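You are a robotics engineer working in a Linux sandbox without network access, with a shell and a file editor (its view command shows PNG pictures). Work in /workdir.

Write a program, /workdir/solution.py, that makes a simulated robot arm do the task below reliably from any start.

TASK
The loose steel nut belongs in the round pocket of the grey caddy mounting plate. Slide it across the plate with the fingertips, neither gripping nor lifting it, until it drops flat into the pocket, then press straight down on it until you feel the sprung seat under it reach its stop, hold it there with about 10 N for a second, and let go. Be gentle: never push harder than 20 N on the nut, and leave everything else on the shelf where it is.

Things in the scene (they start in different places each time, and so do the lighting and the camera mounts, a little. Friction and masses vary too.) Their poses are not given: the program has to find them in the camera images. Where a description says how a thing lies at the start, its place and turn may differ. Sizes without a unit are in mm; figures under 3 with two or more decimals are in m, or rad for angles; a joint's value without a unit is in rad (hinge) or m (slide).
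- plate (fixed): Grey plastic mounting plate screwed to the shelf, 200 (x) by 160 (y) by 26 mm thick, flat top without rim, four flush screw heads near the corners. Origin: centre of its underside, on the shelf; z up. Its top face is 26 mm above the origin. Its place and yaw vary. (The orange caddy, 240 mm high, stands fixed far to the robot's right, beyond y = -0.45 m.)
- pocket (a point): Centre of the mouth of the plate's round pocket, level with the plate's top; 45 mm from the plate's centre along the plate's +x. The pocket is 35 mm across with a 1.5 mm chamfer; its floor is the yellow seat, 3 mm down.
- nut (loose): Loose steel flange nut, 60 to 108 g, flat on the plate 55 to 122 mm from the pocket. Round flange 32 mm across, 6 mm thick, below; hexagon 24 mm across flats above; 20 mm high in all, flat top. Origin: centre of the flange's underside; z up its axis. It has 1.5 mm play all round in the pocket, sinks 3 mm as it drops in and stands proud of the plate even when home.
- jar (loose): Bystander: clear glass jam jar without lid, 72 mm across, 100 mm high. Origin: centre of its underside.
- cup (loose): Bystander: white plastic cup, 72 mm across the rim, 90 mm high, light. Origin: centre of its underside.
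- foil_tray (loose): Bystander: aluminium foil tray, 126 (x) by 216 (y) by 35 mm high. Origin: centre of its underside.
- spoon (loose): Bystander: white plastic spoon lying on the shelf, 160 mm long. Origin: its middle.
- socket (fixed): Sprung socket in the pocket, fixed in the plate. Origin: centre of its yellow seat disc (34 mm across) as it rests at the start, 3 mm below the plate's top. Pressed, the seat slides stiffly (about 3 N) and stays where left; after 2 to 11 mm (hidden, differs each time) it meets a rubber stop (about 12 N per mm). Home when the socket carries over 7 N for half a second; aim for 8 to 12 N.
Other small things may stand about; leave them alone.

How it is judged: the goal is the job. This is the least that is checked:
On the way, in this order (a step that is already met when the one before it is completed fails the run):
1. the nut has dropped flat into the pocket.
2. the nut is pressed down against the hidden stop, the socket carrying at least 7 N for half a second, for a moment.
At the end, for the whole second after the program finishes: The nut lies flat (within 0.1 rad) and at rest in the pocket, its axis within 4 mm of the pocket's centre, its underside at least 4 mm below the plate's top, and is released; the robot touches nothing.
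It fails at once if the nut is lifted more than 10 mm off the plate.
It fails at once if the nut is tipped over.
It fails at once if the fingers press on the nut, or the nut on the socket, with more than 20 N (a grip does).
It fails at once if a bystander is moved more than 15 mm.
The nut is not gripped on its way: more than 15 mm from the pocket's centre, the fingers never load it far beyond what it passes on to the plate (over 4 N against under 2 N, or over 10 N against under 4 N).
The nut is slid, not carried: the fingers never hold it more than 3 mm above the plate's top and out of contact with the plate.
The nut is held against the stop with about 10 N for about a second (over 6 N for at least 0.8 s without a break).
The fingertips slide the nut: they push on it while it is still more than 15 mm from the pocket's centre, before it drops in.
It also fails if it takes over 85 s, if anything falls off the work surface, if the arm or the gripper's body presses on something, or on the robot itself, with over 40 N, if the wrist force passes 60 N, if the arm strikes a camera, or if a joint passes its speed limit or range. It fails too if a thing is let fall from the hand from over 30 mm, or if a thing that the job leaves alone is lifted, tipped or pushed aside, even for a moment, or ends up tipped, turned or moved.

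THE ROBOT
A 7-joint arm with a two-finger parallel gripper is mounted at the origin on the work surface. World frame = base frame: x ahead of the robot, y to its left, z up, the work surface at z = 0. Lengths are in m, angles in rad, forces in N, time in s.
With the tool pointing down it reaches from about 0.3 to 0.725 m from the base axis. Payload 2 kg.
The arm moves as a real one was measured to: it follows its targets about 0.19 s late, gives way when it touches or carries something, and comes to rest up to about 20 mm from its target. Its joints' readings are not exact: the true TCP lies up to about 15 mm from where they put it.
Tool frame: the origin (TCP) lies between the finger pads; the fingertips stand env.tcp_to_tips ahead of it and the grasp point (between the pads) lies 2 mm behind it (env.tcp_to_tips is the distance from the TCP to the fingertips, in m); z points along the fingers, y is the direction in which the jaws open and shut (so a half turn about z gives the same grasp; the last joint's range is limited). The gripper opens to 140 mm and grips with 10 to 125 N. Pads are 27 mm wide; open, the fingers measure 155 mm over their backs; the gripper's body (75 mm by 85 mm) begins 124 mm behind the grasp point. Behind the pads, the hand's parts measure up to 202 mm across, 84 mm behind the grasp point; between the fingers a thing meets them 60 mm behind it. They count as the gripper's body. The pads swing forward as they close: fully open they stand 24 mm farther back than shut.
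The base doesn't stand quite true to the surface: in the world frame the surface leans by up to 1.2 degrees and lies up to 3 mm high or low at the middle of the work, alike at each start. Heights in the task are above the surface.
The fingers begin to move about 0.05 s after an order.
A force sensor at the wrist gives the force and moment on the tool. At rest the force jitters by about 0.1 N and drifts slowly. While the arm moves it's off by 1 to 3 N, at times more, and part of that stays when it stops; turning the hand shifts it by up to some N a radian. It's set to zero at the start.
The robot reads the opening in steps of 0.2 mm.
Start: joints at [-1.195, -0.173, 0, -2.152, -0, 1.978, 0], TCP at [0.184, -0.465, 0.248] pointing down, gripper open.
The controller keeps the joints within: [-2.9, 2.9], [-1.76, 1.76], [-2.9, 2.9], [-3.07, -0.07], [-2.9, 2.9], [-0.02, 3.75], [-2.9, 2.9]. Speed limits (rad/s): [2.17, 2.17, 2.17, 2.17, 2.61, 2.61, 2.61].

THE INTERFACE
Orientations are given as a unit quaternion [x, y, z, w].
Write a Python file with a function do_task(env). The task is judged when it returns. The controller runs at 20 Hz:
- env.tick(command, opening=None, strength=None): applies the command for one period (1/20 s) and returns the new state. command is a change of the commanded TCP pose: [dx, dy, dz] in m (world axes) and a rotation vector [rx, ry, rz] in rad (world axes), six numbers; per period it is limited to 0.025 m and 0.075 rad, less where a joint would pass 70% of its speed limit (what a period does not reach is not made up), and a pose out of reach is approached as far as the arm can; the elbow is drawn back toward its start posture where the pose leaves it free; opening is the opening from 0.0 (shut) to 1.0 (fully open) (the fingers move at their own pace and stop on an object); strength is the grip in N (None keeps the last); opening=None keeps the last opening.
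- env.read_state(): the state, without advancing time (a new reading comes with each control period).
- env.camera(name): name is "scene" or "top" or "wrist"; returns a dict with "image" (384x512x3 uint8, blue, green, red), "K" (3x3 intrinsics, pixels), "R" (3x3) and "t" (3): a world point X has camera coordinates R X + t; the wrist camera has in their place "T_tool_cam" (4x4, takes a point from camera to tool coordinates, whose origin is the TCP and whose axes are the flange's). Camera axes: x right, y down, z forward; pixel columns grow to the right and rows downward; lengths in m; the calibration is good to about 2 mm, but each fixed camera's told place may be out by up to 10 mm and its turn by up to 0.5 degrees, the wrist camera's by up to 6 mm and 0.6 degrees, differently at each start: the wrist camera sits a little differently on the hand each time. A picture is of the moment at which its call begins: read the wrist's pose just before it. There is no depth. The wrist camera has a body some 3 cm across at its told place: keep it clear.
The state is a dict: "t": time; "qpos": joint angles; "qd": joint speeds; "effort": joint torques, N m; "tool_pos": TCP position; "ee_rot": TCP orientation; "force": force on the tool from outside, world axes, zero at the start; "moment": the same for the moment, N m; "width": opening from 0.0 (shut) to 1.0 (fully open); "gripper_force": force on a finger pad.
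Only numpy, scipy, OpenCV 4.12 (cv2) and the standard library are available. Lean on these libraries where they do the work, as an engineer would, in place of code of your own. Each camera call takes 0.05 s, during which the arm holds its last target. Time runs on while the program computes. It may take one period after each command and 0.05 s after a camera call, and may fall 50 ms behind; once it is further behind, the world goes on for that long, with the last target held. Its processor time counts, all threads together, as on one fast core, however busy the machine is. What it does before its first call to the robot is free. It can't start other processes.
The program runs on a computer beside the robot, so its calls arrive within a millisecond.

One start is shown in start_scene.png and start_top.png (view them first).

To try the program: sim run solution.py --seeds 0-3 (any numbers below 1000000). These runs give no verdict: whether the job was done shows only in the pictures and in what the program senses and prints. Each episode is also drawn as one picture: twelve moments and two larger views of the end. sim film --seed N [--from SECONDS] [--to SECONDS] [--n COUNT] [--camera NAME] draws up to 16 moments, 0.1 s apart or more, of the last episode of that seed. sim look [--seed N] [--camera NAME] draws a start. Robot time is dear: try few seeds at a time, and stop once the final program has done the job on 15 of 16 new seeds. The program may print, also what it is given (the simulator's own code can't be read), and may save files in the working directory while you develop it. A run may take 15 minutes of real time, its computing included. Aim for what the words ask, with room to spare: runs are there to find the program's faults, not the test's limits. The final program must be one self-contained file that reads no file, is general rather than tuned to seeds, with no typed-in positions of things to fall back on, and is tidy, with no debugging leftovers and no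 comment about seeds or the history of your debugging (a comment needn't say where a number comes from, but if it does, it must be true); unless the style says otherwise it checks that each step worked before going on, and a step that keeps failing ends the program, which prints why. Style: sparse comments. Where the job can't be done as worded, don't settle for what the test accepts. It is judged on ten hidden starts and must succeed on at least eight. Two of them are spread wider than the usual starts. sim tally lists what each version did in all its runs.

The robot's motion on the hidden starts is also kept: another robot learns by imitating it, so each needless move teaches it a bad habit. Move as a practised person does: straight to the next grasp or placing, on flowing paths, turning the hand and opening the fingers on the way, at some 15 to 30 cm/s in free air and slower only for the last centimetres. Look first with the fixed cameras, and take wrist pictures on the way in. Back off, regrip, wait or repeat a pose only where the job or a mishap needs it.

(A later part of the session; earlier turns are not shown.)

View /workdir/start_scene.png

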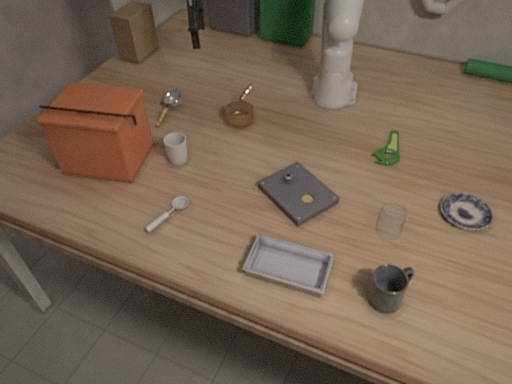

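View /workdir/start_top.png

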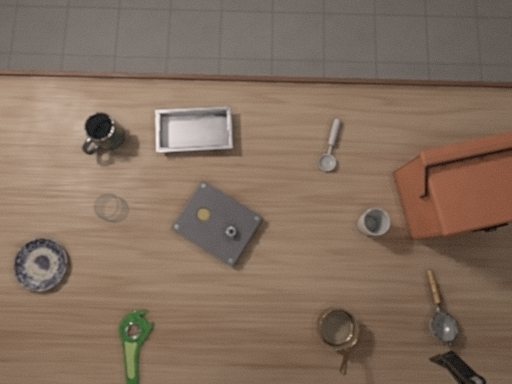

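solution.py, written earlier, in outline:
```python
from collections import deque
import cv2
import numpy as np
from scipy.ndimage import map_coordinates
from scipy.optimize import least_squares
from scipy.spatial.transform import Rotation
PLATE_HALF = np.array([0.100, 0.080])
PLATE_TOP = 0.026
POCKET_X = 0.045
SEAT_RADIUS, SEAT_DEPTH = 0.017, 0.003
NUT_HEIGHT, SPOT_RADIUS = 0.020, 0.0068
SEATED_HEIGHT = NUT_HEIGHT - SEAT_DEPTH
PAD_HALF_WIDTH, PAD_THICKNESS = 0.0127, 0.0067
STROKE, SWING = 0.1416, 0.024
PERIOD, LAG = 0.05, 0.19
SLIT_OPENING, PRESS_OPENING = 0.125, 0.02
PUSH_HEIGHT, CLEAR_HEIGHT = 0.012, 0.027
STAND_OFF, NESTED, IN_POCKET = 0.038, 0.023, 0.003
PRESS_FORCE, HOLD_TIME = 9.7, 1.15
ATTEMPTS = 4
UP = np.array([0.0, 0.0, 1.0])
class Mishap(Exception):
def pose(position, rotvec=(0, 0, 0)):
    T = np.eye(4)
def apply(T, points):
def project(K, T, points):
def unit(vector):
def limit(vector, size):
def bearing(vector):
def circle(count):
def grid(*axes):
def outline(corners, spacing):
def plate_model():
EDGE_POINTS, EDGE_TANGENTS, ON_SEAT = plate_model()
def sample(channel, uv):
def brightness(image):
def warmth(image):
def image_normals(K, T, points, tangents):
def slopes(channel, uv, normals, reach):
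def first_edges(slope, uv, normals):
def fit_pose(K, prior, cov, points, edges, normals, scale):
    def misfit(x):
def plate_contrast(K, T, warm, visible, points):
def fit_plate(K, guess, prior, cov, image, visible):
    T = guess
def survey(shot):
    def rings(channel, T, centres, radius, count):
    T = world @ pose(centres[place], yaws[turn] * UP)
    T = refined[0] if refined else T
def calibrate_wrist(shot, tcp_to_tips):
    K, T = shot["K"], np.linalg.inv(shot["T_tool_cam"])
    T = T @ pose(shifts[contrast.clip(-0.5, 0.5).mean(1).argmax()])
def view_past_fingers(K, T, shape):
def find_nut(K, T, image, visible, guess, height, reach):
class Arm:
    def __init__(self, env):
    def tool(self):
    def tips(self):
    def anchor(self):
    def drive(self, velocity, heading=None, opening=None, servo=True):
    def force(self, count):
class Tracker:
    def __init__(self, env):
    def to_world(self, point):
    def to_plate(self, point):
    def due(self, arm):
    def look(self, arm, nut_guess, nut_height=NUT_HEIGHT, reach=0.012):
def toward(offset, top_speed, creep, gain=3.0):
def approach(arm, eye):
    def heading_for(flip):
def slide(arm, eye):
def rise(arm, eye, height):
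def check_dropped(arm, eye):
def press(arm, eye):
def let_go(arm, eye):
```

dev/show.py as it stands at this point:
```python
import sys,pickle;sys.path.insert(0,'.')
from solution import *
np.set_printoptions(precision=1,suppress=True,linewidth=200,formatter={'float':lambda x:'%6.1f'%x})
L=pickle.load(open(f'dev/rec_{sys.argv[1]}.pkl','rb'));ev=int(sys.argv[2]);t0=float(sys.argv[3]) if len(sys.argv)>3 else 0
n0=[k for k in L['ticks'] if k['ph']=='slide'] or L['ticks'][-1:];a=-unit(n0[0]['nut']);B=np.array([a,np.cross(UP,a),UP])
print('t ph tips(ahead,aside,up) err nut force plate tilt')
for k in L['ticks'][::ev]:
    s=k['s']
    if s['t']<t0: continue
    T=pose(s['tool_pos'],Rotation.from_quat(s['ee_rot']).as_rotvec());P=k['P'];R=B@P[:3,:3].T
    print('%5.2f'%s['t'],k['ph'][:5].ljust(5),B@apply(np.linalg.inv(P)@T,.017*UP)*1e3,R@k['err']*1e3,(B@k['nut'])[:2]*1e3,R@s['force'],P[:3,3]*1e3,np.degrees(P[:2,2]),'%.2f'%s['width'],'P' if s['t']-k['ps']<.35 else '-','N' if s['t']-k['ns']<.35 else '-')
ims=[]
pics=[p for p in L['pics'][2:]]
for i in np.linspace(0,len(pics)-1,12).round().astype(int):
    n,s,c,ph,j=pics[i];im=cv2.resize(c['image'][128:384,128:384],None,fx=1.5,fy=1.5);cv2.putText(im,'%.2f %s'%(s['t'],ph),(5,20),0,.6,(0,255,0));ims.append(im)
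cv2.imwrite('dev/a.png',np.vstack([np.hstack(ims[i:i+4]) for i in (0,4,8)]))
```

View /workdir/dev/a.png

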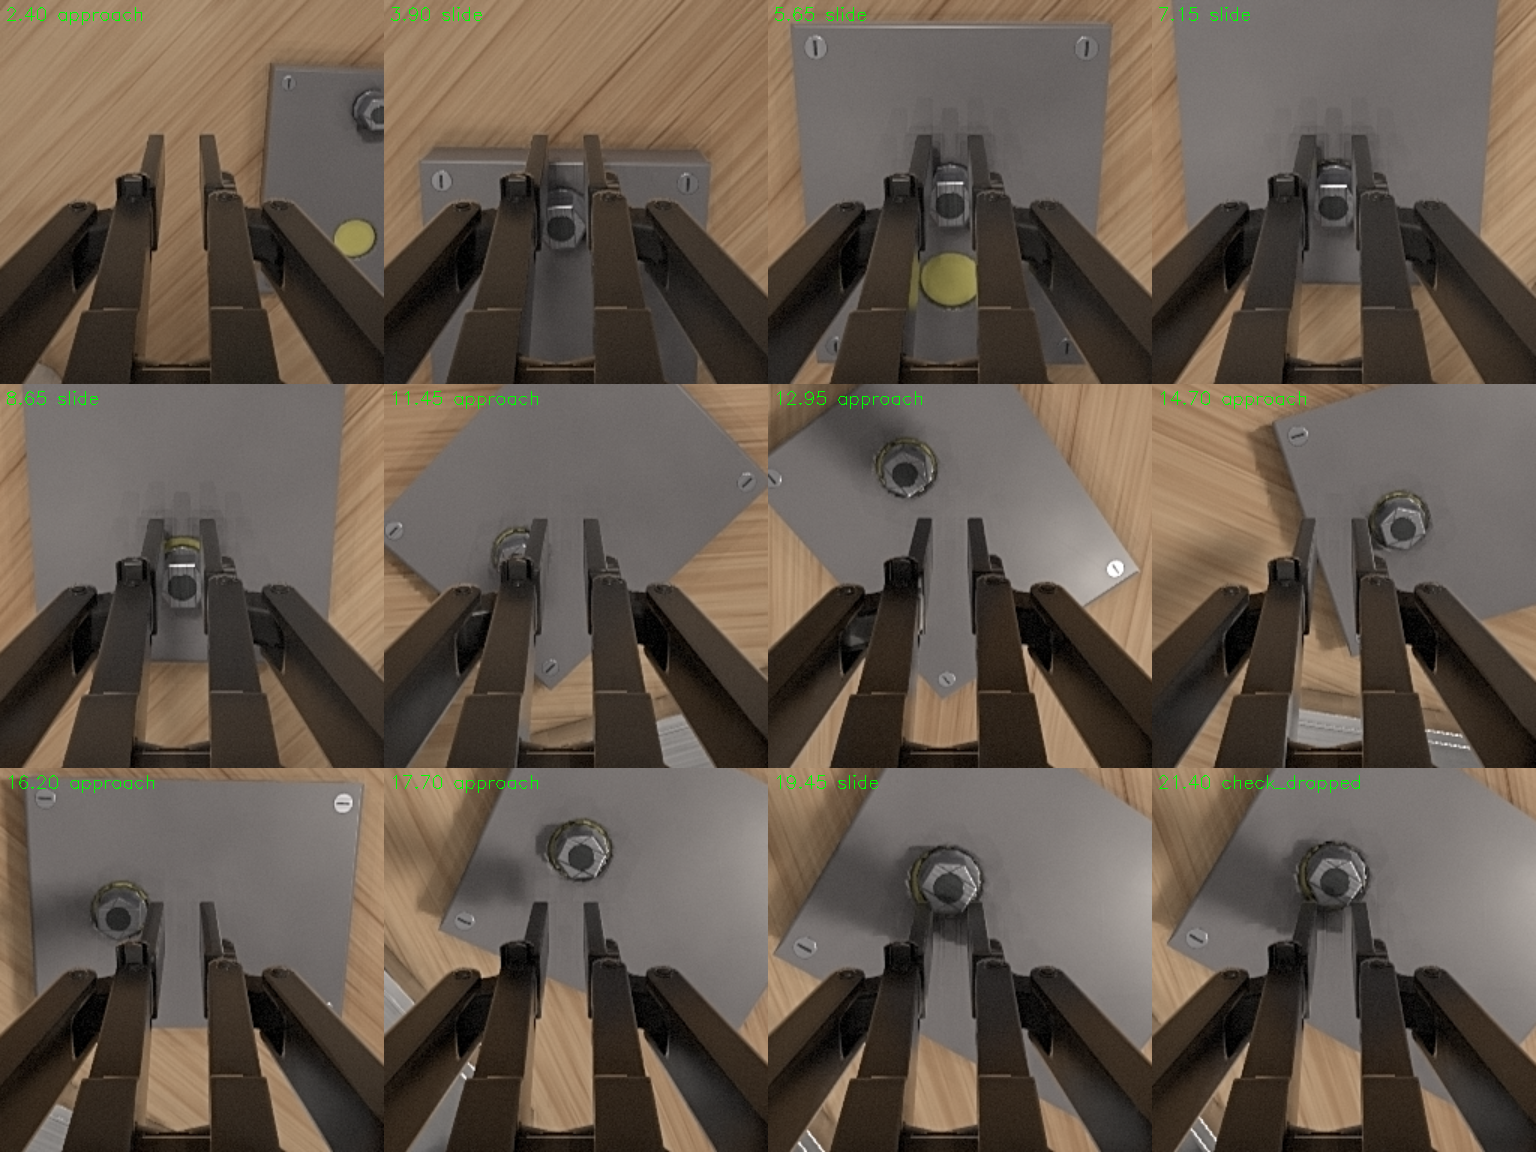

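```bash
cd /workdir; cat > dev/scr.py <<'E'
import sys,pickle;sys.path.insert(0,'.')
from solution import *
rows=[]
for r in (0,1,2):
    L=pickle.load(open(f'dev/rec_{r}.pkl','rb'));w=L['pics'][1][2];K=w['K'];C=calibrate_wrist(w,.017);vis=view_past_fingers(K,C,(384,512));T_=[]
    for n,s,c,ph,j in L['pics'][3:]:
        k=L['ticks'][j];T=C@np.linalg.inv(pose(s['tool_pos'],Rotation.from_quat(s['ee_rot']).as_rotvec()))@k['P']
        for a,b in grid([-1,1],[-1,1]):
            g=np.linspace(-.016,.016,129);p=np.array([a*.088-.045,b*.068,0])
            if sample(vis,project(K,T,p+.008*circle(8))).min()<1:continue
            uv=project(K,T,p+grid(g,g,[0.])).reshape(129,129,2).astype('f4');im=cv2.remap(c['image'],uv,None,cv2.INTER_CUBIC);im[64,::8]=im[::8,64]=(0,0,255);T_.append(im[:128,:128])
    T_=[T_[i] for i in np.linspace(0,len(T_)-1,24).astype(int)];rows+=[np.hstack(T_[:12]),np.hstack(T_[12:])]
cv2.imwrite('dev/b.png',np.vstack(rows))
L=pickle.load(open(f'dev/rec_1.pkl','rb'));ims=[]
for n,s,c,ph,j in L['pics'][-12:]:
    im=cv2.resize(c['image'][140:260,195:315],None,fx=3.2,fy=3.2,interpolation=cv2.INTER_CUBIC);cv2.putText(im,'%.2f %s'%(s['t'],ph),(5,20),0,.6,(0,255,0));ims.append(im)
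cv2.imwrite('dev/a.png',np.vstack([np.hstack(ims[i:i+4]) for i in (0,4,8)]))
E
python3 dev/scr.py
```

View /workdir/dev/b.png

View /workdir/dev/a.png

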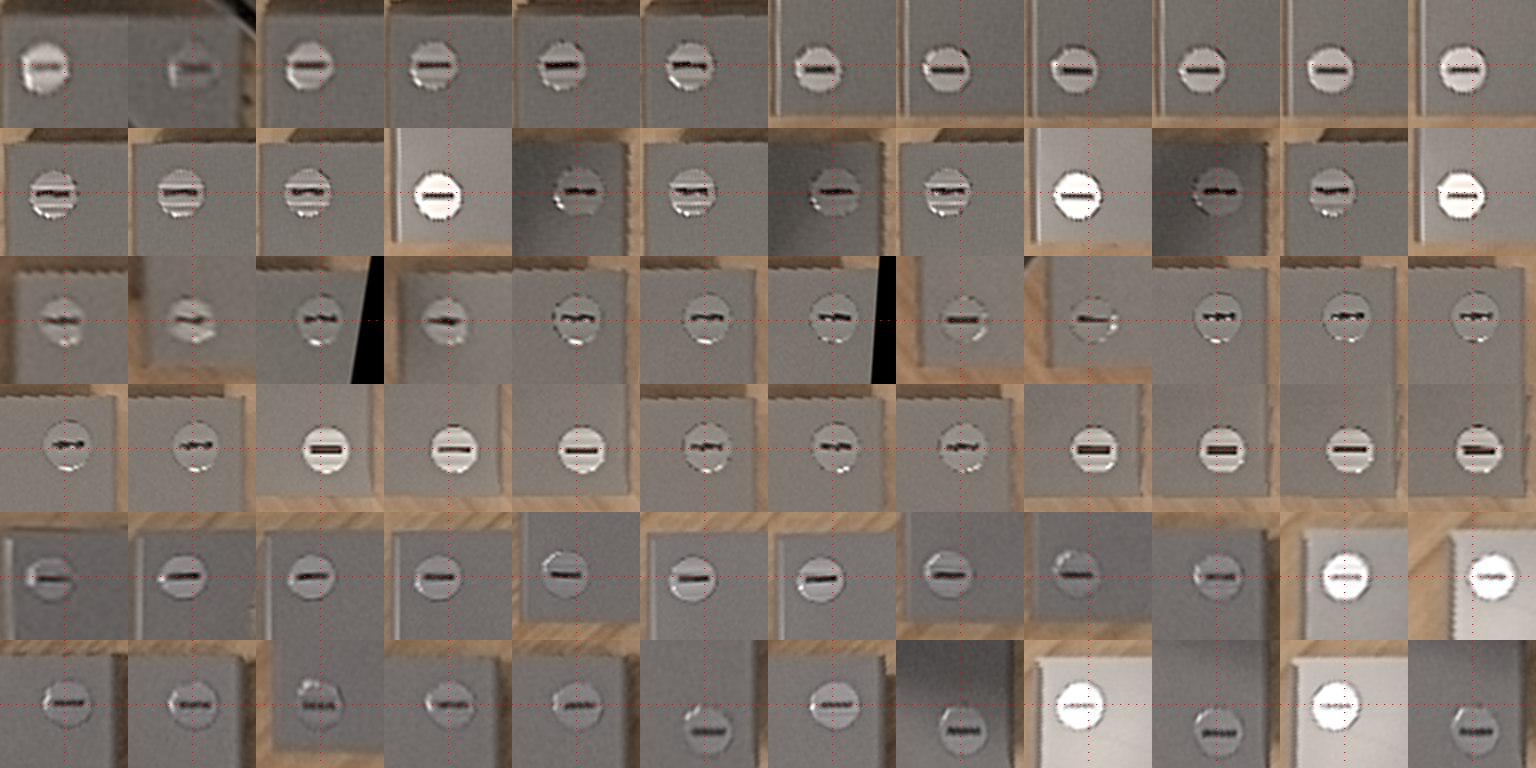

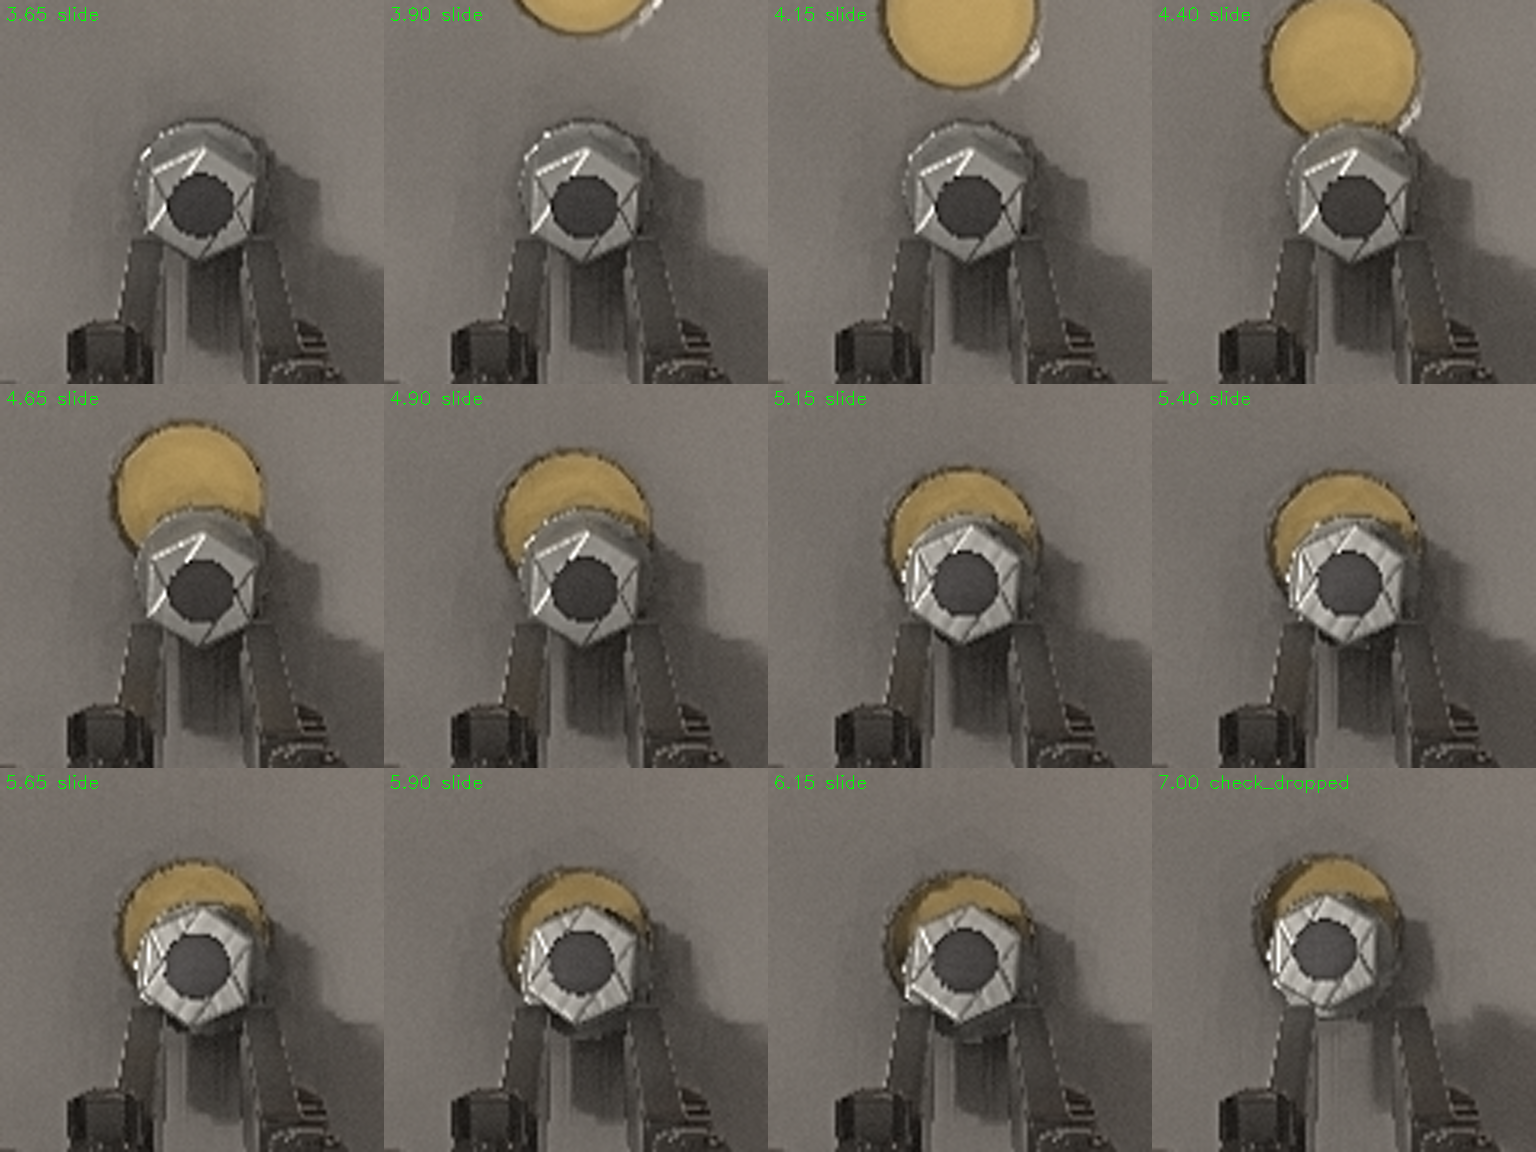

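```bash
cd /workdir; python3 dev/show.py 2 2 3.6 | awk '$1<9.6' | cut -c1-150; sim film --seed 9 --from 4.8 --to 12 --n 16 --camera wrist
```

View /workdir/pics/film_16_9.png

```text
 3.60 appro [-154.7    2.9   30.1] [   0.0   -3.9    0.8] [-117.9   -0.2] [   0.2   -0.2   -0.1] [ 629.7   -4.9   29.9] [  -0.0    0.0] 0.12 P N
 3.75 appro [-153.4    2.9   23.0] [  -1.9   -3.6   -0.3] [-117.9    0.0] [   1.4   -0.4    0.9] [ 629.5   -4.7   30.1] [  -0.0    0.0] 0.12 P N
 3.85 slide [-154.6    2.6   19.0] [  -1.6   -3.0   -0.2] [-117.9    0.0] [   0.9   -0.8    0.2] [ 629.5   -4.7   30.1] [  -0.0    0.0] 0.12 P N
 4.00 slide [-155.4    1.9   15.3] [   0.1   -2.2    0.3] [-117.5    0.2] [   0.0    0.1   -0.5] [ 629.3   -4.7   29.5] [  -0.0    0.0] 0.12 P N
 4.10 slide [-153.7    1.2   14.3] [   0.4   -1.5    0.3] [-117.5    0.2] [  -0.5    0.6   -0.6] [ 629.3   -4.7   29.5] [  -0.0    0.0] 0.12 P N
 4.25 slide [-148.6   -0.7   13.8] [  -0.2   -0.1    0.0] [-117.5   -0.4] [  -0.1   -0.3    0.2] [ 629.4   -4.7   29.3] [  -0.0    0.0] 0.12 P N
 4.35 slide [-145.7   -1.8   13.3] [  -0.2    1.2    0.1] [-117.5   -0.4] [  -0.2   -0.5   -0.3] [ 629.4   -4.7   29.3] [  -0.0    0.0] 0.12 P N
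 4.50 slide [-140.4   -2.9   12.2] [   1.2    2.5    0.3] [-117.5   -1.2] [   0.1   -1.5   -0.0] [ 629.7   -4.5   29.8] [  -0.0    0.0] 0.12 P N
 4.60 slide [-135.8   -2.0   12.4] [   1.8    2.3    0.1] [-117.5   -1.2] [   0.4   -0.5   -0.5] [ 629.7   -4.5   29.8] [  -0.0    0.0] 0.12 P N
 4.75 slide [-126.3   -1.0   12.3] [   0.6    0.7   -0.3] [-111.2   -2.4] [   0.2   -0.3    0.3] [ 630.0   -4.4   29.9] [  -0.0    0.0] 0.12 P N
 4.85 slide [-120.7   -0.9   11.8] [  -0.8    0.5    0.0] [-111.2   -2.4] [   0.4   -0.0    0.9] [ 630.0   -4.4   29.9] [  -0.0    0.0] 0.12 P N
 5.00 slide [-113.1   -0.2   11.5] [  -1.0    0.1    0.4] [ -96.7   -1.4] [   0.1   -0.9    0.7] [ 630.3   -4.3   30.1] [  -0.0    0.0] 0.12 P N
 5.10 slide [-108.6    0.8   11.6] [  -0.9   -0.6    0.3] [ -96.7   -1.4] [  -0.3   -0.8   -0.3] [ 630.3   -4.3   30.1] [  -0.0    0.0] 0.12 P N
 5.25 slide [-100.3    0.7   11.6] [  -1.1   -1.2    0.3] [ -84.4    0.2] [  -0.2   -0.4    0.5] [ 630.6   -4.2   30.1] [  -0.0    0.0] 0.12 P N
 5.35 slide [ -94.9    0.7   11.5] [  -1.8   -1.0    0.4] [ -84.4    0.2] [   0.2   -0.3    0.1] [ 630.6   -4.2   30.1] [  -0.0    0.0] 0.12 P N
 5.50 slide [ -87.4    0.7   11.7] [  -2.2   -1.0    0.5] [ -70.5    0.0] [   0.2    0.0    0.2] [ 631.0   -4.1   29.9] [  -0.0    0.0] 0.12 P N
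 5.60 slide [ -83.1    0.6   11.7] [  -1.8   -1.0    0.4] [ -70.5    0.0] [  -0.7   -0.2    0.7] [ 631.0   -4.1   29.9] [  -0.0    0.0] 0.12 P N
 5.75 slide [ -76.1   -0.3   11.8] [  -1.2   -0.2    0.3] [ -59.3   -0.2] [   0.0   -0.4   -0.1] [ 631.5   -4.1   29.9] [  -0.0    0.0] 0.12 P N
 5.85 slide [ -71.4   -0.4   11.8] [  -1.2    0.2    0.2] [ -59.3   -0.2] [   0.5   -0.2    0.0] [ 631.5   -4.1   29.9] [  -0.0    0.0] 0.12 P N
 6.00 slide [ -64.4   -0.3   11.9] [  -0.7    0.2    0.0] [ -47.2   -1.0] [  -0.7   -0.3    0.7] [ 631.9   -4.0   30.0] [  -0.0    0.0] 0.12 P N
 6.10 slide [ -60.0   -0.1   11.9] [  -0.4    0.0    0.0] [ -47.2   -1.0] [  -0.5   -1.3    0.6] [ 631.9   -4.0   30.0] [  -0.0    0.0] 0.12 P N
 6.25 slide [ -52.7   -0.3   12.2] [   0.0    0.0   -0.0] [ -35.6   -0.6] [   0.4   -0.1    0.1] [ 632.2   -4.1   29.9] [  -0.0    0.0] 0.12 P N
 6.35 slide [ -47.9   -0.3   12.2] [  -0.1    0.2   -0.1] [ -35.6   -0.6] [  -0.0   -0.1   -0.2] [ 632.2   -4.1   29.9] [  -0.0    0.0] 0.12 P N
 6.50 slide [ -41.3   -0.3   12.0] [  -0.1    0.2    0.0] [ -23.4   -1.0] [   0.1   -0.6    0.7] [ 632.7   -4.0   29.8] [  -0.0    0.0] 0.12 P N
 6.60 slide [ -37.8   -0.0   11.8] [  -0.1   -0.0    0.2] [ -23.4   -1.0] [  -0.1   -0.5    0.8] [ 632.7   -4.0   29.8] [  -0.0    0.0] 0.12 P N
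 6.75 slide [ -33.7    0.2   11.5] [   0.1   -0.3    0.4] [ -14.2   -0.4] [  -0.4   -0.2    0.4] [ 632.9   -4.1   30.0] [  -0.0    0.0] 0.12 P N
 6.85 slide [ -31.3    0.4   11.6] [   0.1   -0.3    0.4] [ -14.2   -0.4] [  -0.1   -0.5    0.5] [ 632.9   -4.1   30.0] [  -0.0    0.0] 0.12 P N
 7.00 slide [ -28.4    0.2   11.3] [   0.1   -0.2    0.5] [  -6.5   -0.4] [   0.1   -0.2   -0.2] [ 633.1   -4.1   30.1] [  -0.0    0.0] 0.12 P N
 7.10 slide [ -26.7    0.2   11.1] [  -0.1   -0.2    0.7] [  -6.5   -0.4] [   0.1   -0.7   -0.5] [ 633.1   -4.1   30.1] [  -0.0    0.0] 0.12 P N
 7.25 slide [ -25.1    0.3   11.3] [   0.0   -0.1    0.7] [  -3.6   -0.4] [   0.4   -0.5   -0.3] [ 633.3   -4.1   30.1] [  -0.0    0.0] 0.12 P N
 7.35 slide [ -24.2    0.4   11.4] [   0.2   -0.2    0.6] [  -3.6   -0.4] [  -0.2   -0.5    0.4] [ 633.3   -4.1   30.1] [  -0.0    0.0] 0.12 P N
 7.50 slide [ -23.6    0.3   11.3] [   0.5   -0.2    0.5] [  -3.2    0.2] [  -0.7   -0.6    0.7] [ 633.3   -4.2   30.2] [  -0.0    0.0] 0.12 P N
 7.60 slide [ -23.5    0.3   11.4] [   1.3   -0.0    0.4] [  -3.2    0.2] [  -0.9   -0.9    0.2] [ 633.3   -4.2   30.2] [  -0.0    0.0] 0.12 P N
 7.75 slide [ -23.1    0.1   11.9] [   1.6    0.2    0.2] [  -2.7    0.0] [  -0.6   -0.7    0.5] [ 633.4   -4.2   30.2] [  -0.0    0.0] 0.12 P N
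 7.85 slide [ -22.9    0.1   12.1] [   1.7    0.3   -0.0] [  -2.7    0.0] [  -1.3   -0.8    0.4] [ 633.4   -4.2   30.2] [  -0.0    0.0] 0.12 P N
 8.00 slide [ -22.9    0.1   12.1] [   1.8    0.3   -0.1] [  -2.1   -0.1] [  -1.6   -1.2    0.7] [ 633.4   -4.4   30.2] [  -0.0    0.0] 0.12 P N
 8.10 slide [ -22.8    0.1   12.1] [   1.8    0.3   -0.1] [  -2.1   -0.1] [  -1.8   -1.0    0.8] [ 633.4   -4.4   30.2] [  -0.0    0.0] 0.12 P N
 8.25 slide [ -22.8    0.1   12.2] [   1.6    0.3   -0.1] [  -1.9   -0.1] [  -2.2   -1.2    1.1] [ 633.4   -4.4   30.2] [  -0.0    0.0] 0.12 P N
 8.35 slide [ -22.7    0.1   12.2] [   1.5    0.2   -0.2] [  -1.9   -0.1] [  -2.1   -1.2    1.5] [ 633.4   -4.4   30.2] [  -0.0    0.0] 0.12 P N
 8.50 slide [ -22.7    0.0   12.1] [   1.4    0.2   -0.2] [  -2.0   -0.1] [  -2.3   -1.0    1.2] [ 633.5   -4.4   30.3] [  -0.0    0.0] 0.12 P N
 8.60 slide [ -22.6    0.0   12.2] [   1.4    0.2   -0.2] [  -2.0   -0.1] [  -2.7   -1.1    1.8] [ 633.5   -4.4   30.3] [  -0.0    0.0] 0.12 P N
 8.75 slide [ -22.5    0.0   12.4] [   1.5    0.2   -0.3] [  -1.7   -0.3] [  -2.9   -1.3    1.8] [ 633.5   -4.4   30.2] [  -0.0    0.0] 0.12 P N
 8.85 slide [ -22.4    0.0   12.4] [   1.5    0.2   -0.3] [  -1.7   -0.3] [  -3.2   -1.4    1.7] [ 633.5   -4.4   30.2] [  -0.0    0.0] 0.12 P N
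 9.00 rise  [ -22.4   -0.0   12.4] [   1.3    0.2   -0.3] [  -1.5   -0.3] [  -3.3   -1.5    2.0] [ 633.6   -4.4   30.2] [  -0.0    0.0] 0.12 P N
 9.10 rise  [ -22.6    0.2   12.6] [   0.8    0.2    0.4] [  -1.5   -0.3] [  -1.9   -2.0    0.8] [ 633.6   -4.4   30.2] [  -0.0    0.0] 0.12 P N
 9.20 rise  [ -22.3    0.9   13.7] [  -1.1   -0.3    2.6] [  -1.5   -0.3] [  -1.6   -1.8    0.0] [ 633.6   -4.4   30.2] [  -0.0    0.0] 0.12 P N
 9.30 rise  [ -21.6    1.9   15.8] [  -3.6   -1.0    5.1] [  -1.5   -0.3] [  -0.3   -1.3   -0.7] [ 633.6   -4.4   30.2] [  -0.0    0.0] 0.12 - -
 9.40 rise  [ -20.8    3.5   19.4] [  -4.9   -2.4    5.2] [  -1.5   -0.3] [   0.2   -0.8   -0.1] [ 633.6   -4.4   30.2] [  -0.0    0.0] 0.12 - -
 9.55 let_g [ -19.9    4.8   25.0] [  -0.1   -0.3   -1.9] [   3.9    3.9] [  -0.4   -0.4   -0.1] [ 633.4   -4.2   30.2] [  -0.0    0.0] 0.12 P N
picture: /workdir/pics/part_0_9.png
```

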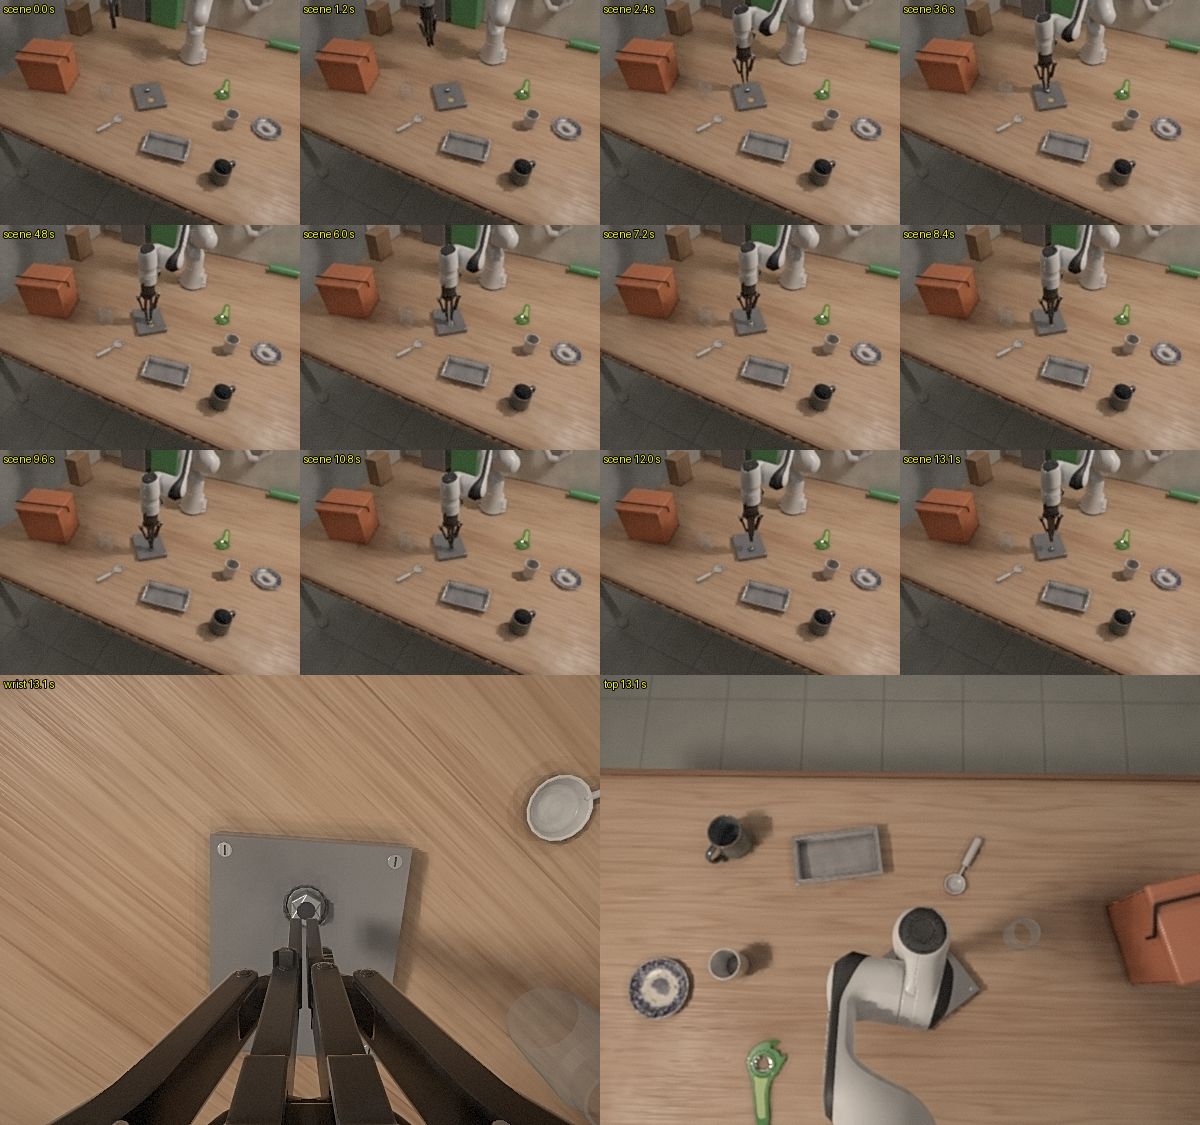

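View /workdir/pics/part_0_9.png

```bash
cd /workdir; cat > dev/zoom.py <<'E'
import sys,pickle,cv2,numpy as np
L=pickle.load(open(f'dev/rec_{sys.argv[1]}.pkl','rb'));ims=[];t1=float(sys.argv[2]);y=int(sys.argv[3]) if len(sys.argv)>3 else 205
for n,s,c,ph,j in [p for p in L['pics'] if p[1]['t']<t1][-12:]:
    im=cv2.resize(c['image'][y:y+120,195:315],None,fx=3.2,fy=3.2,interpolation=cv2.INTER_CUBIC);cv2.putText(im,'%.2f %s'%(s['t'],ph),(5,20),0,.6,(0,255,0));ims.append(im)
cv2.imwrite('dev/a.png',np.vstack([np.hstack(ims[i:i+4]) for i in (0,4,8)]))
E
python3 dev/zoom.py 2 9.6
```

View /workdir/dev/a.png

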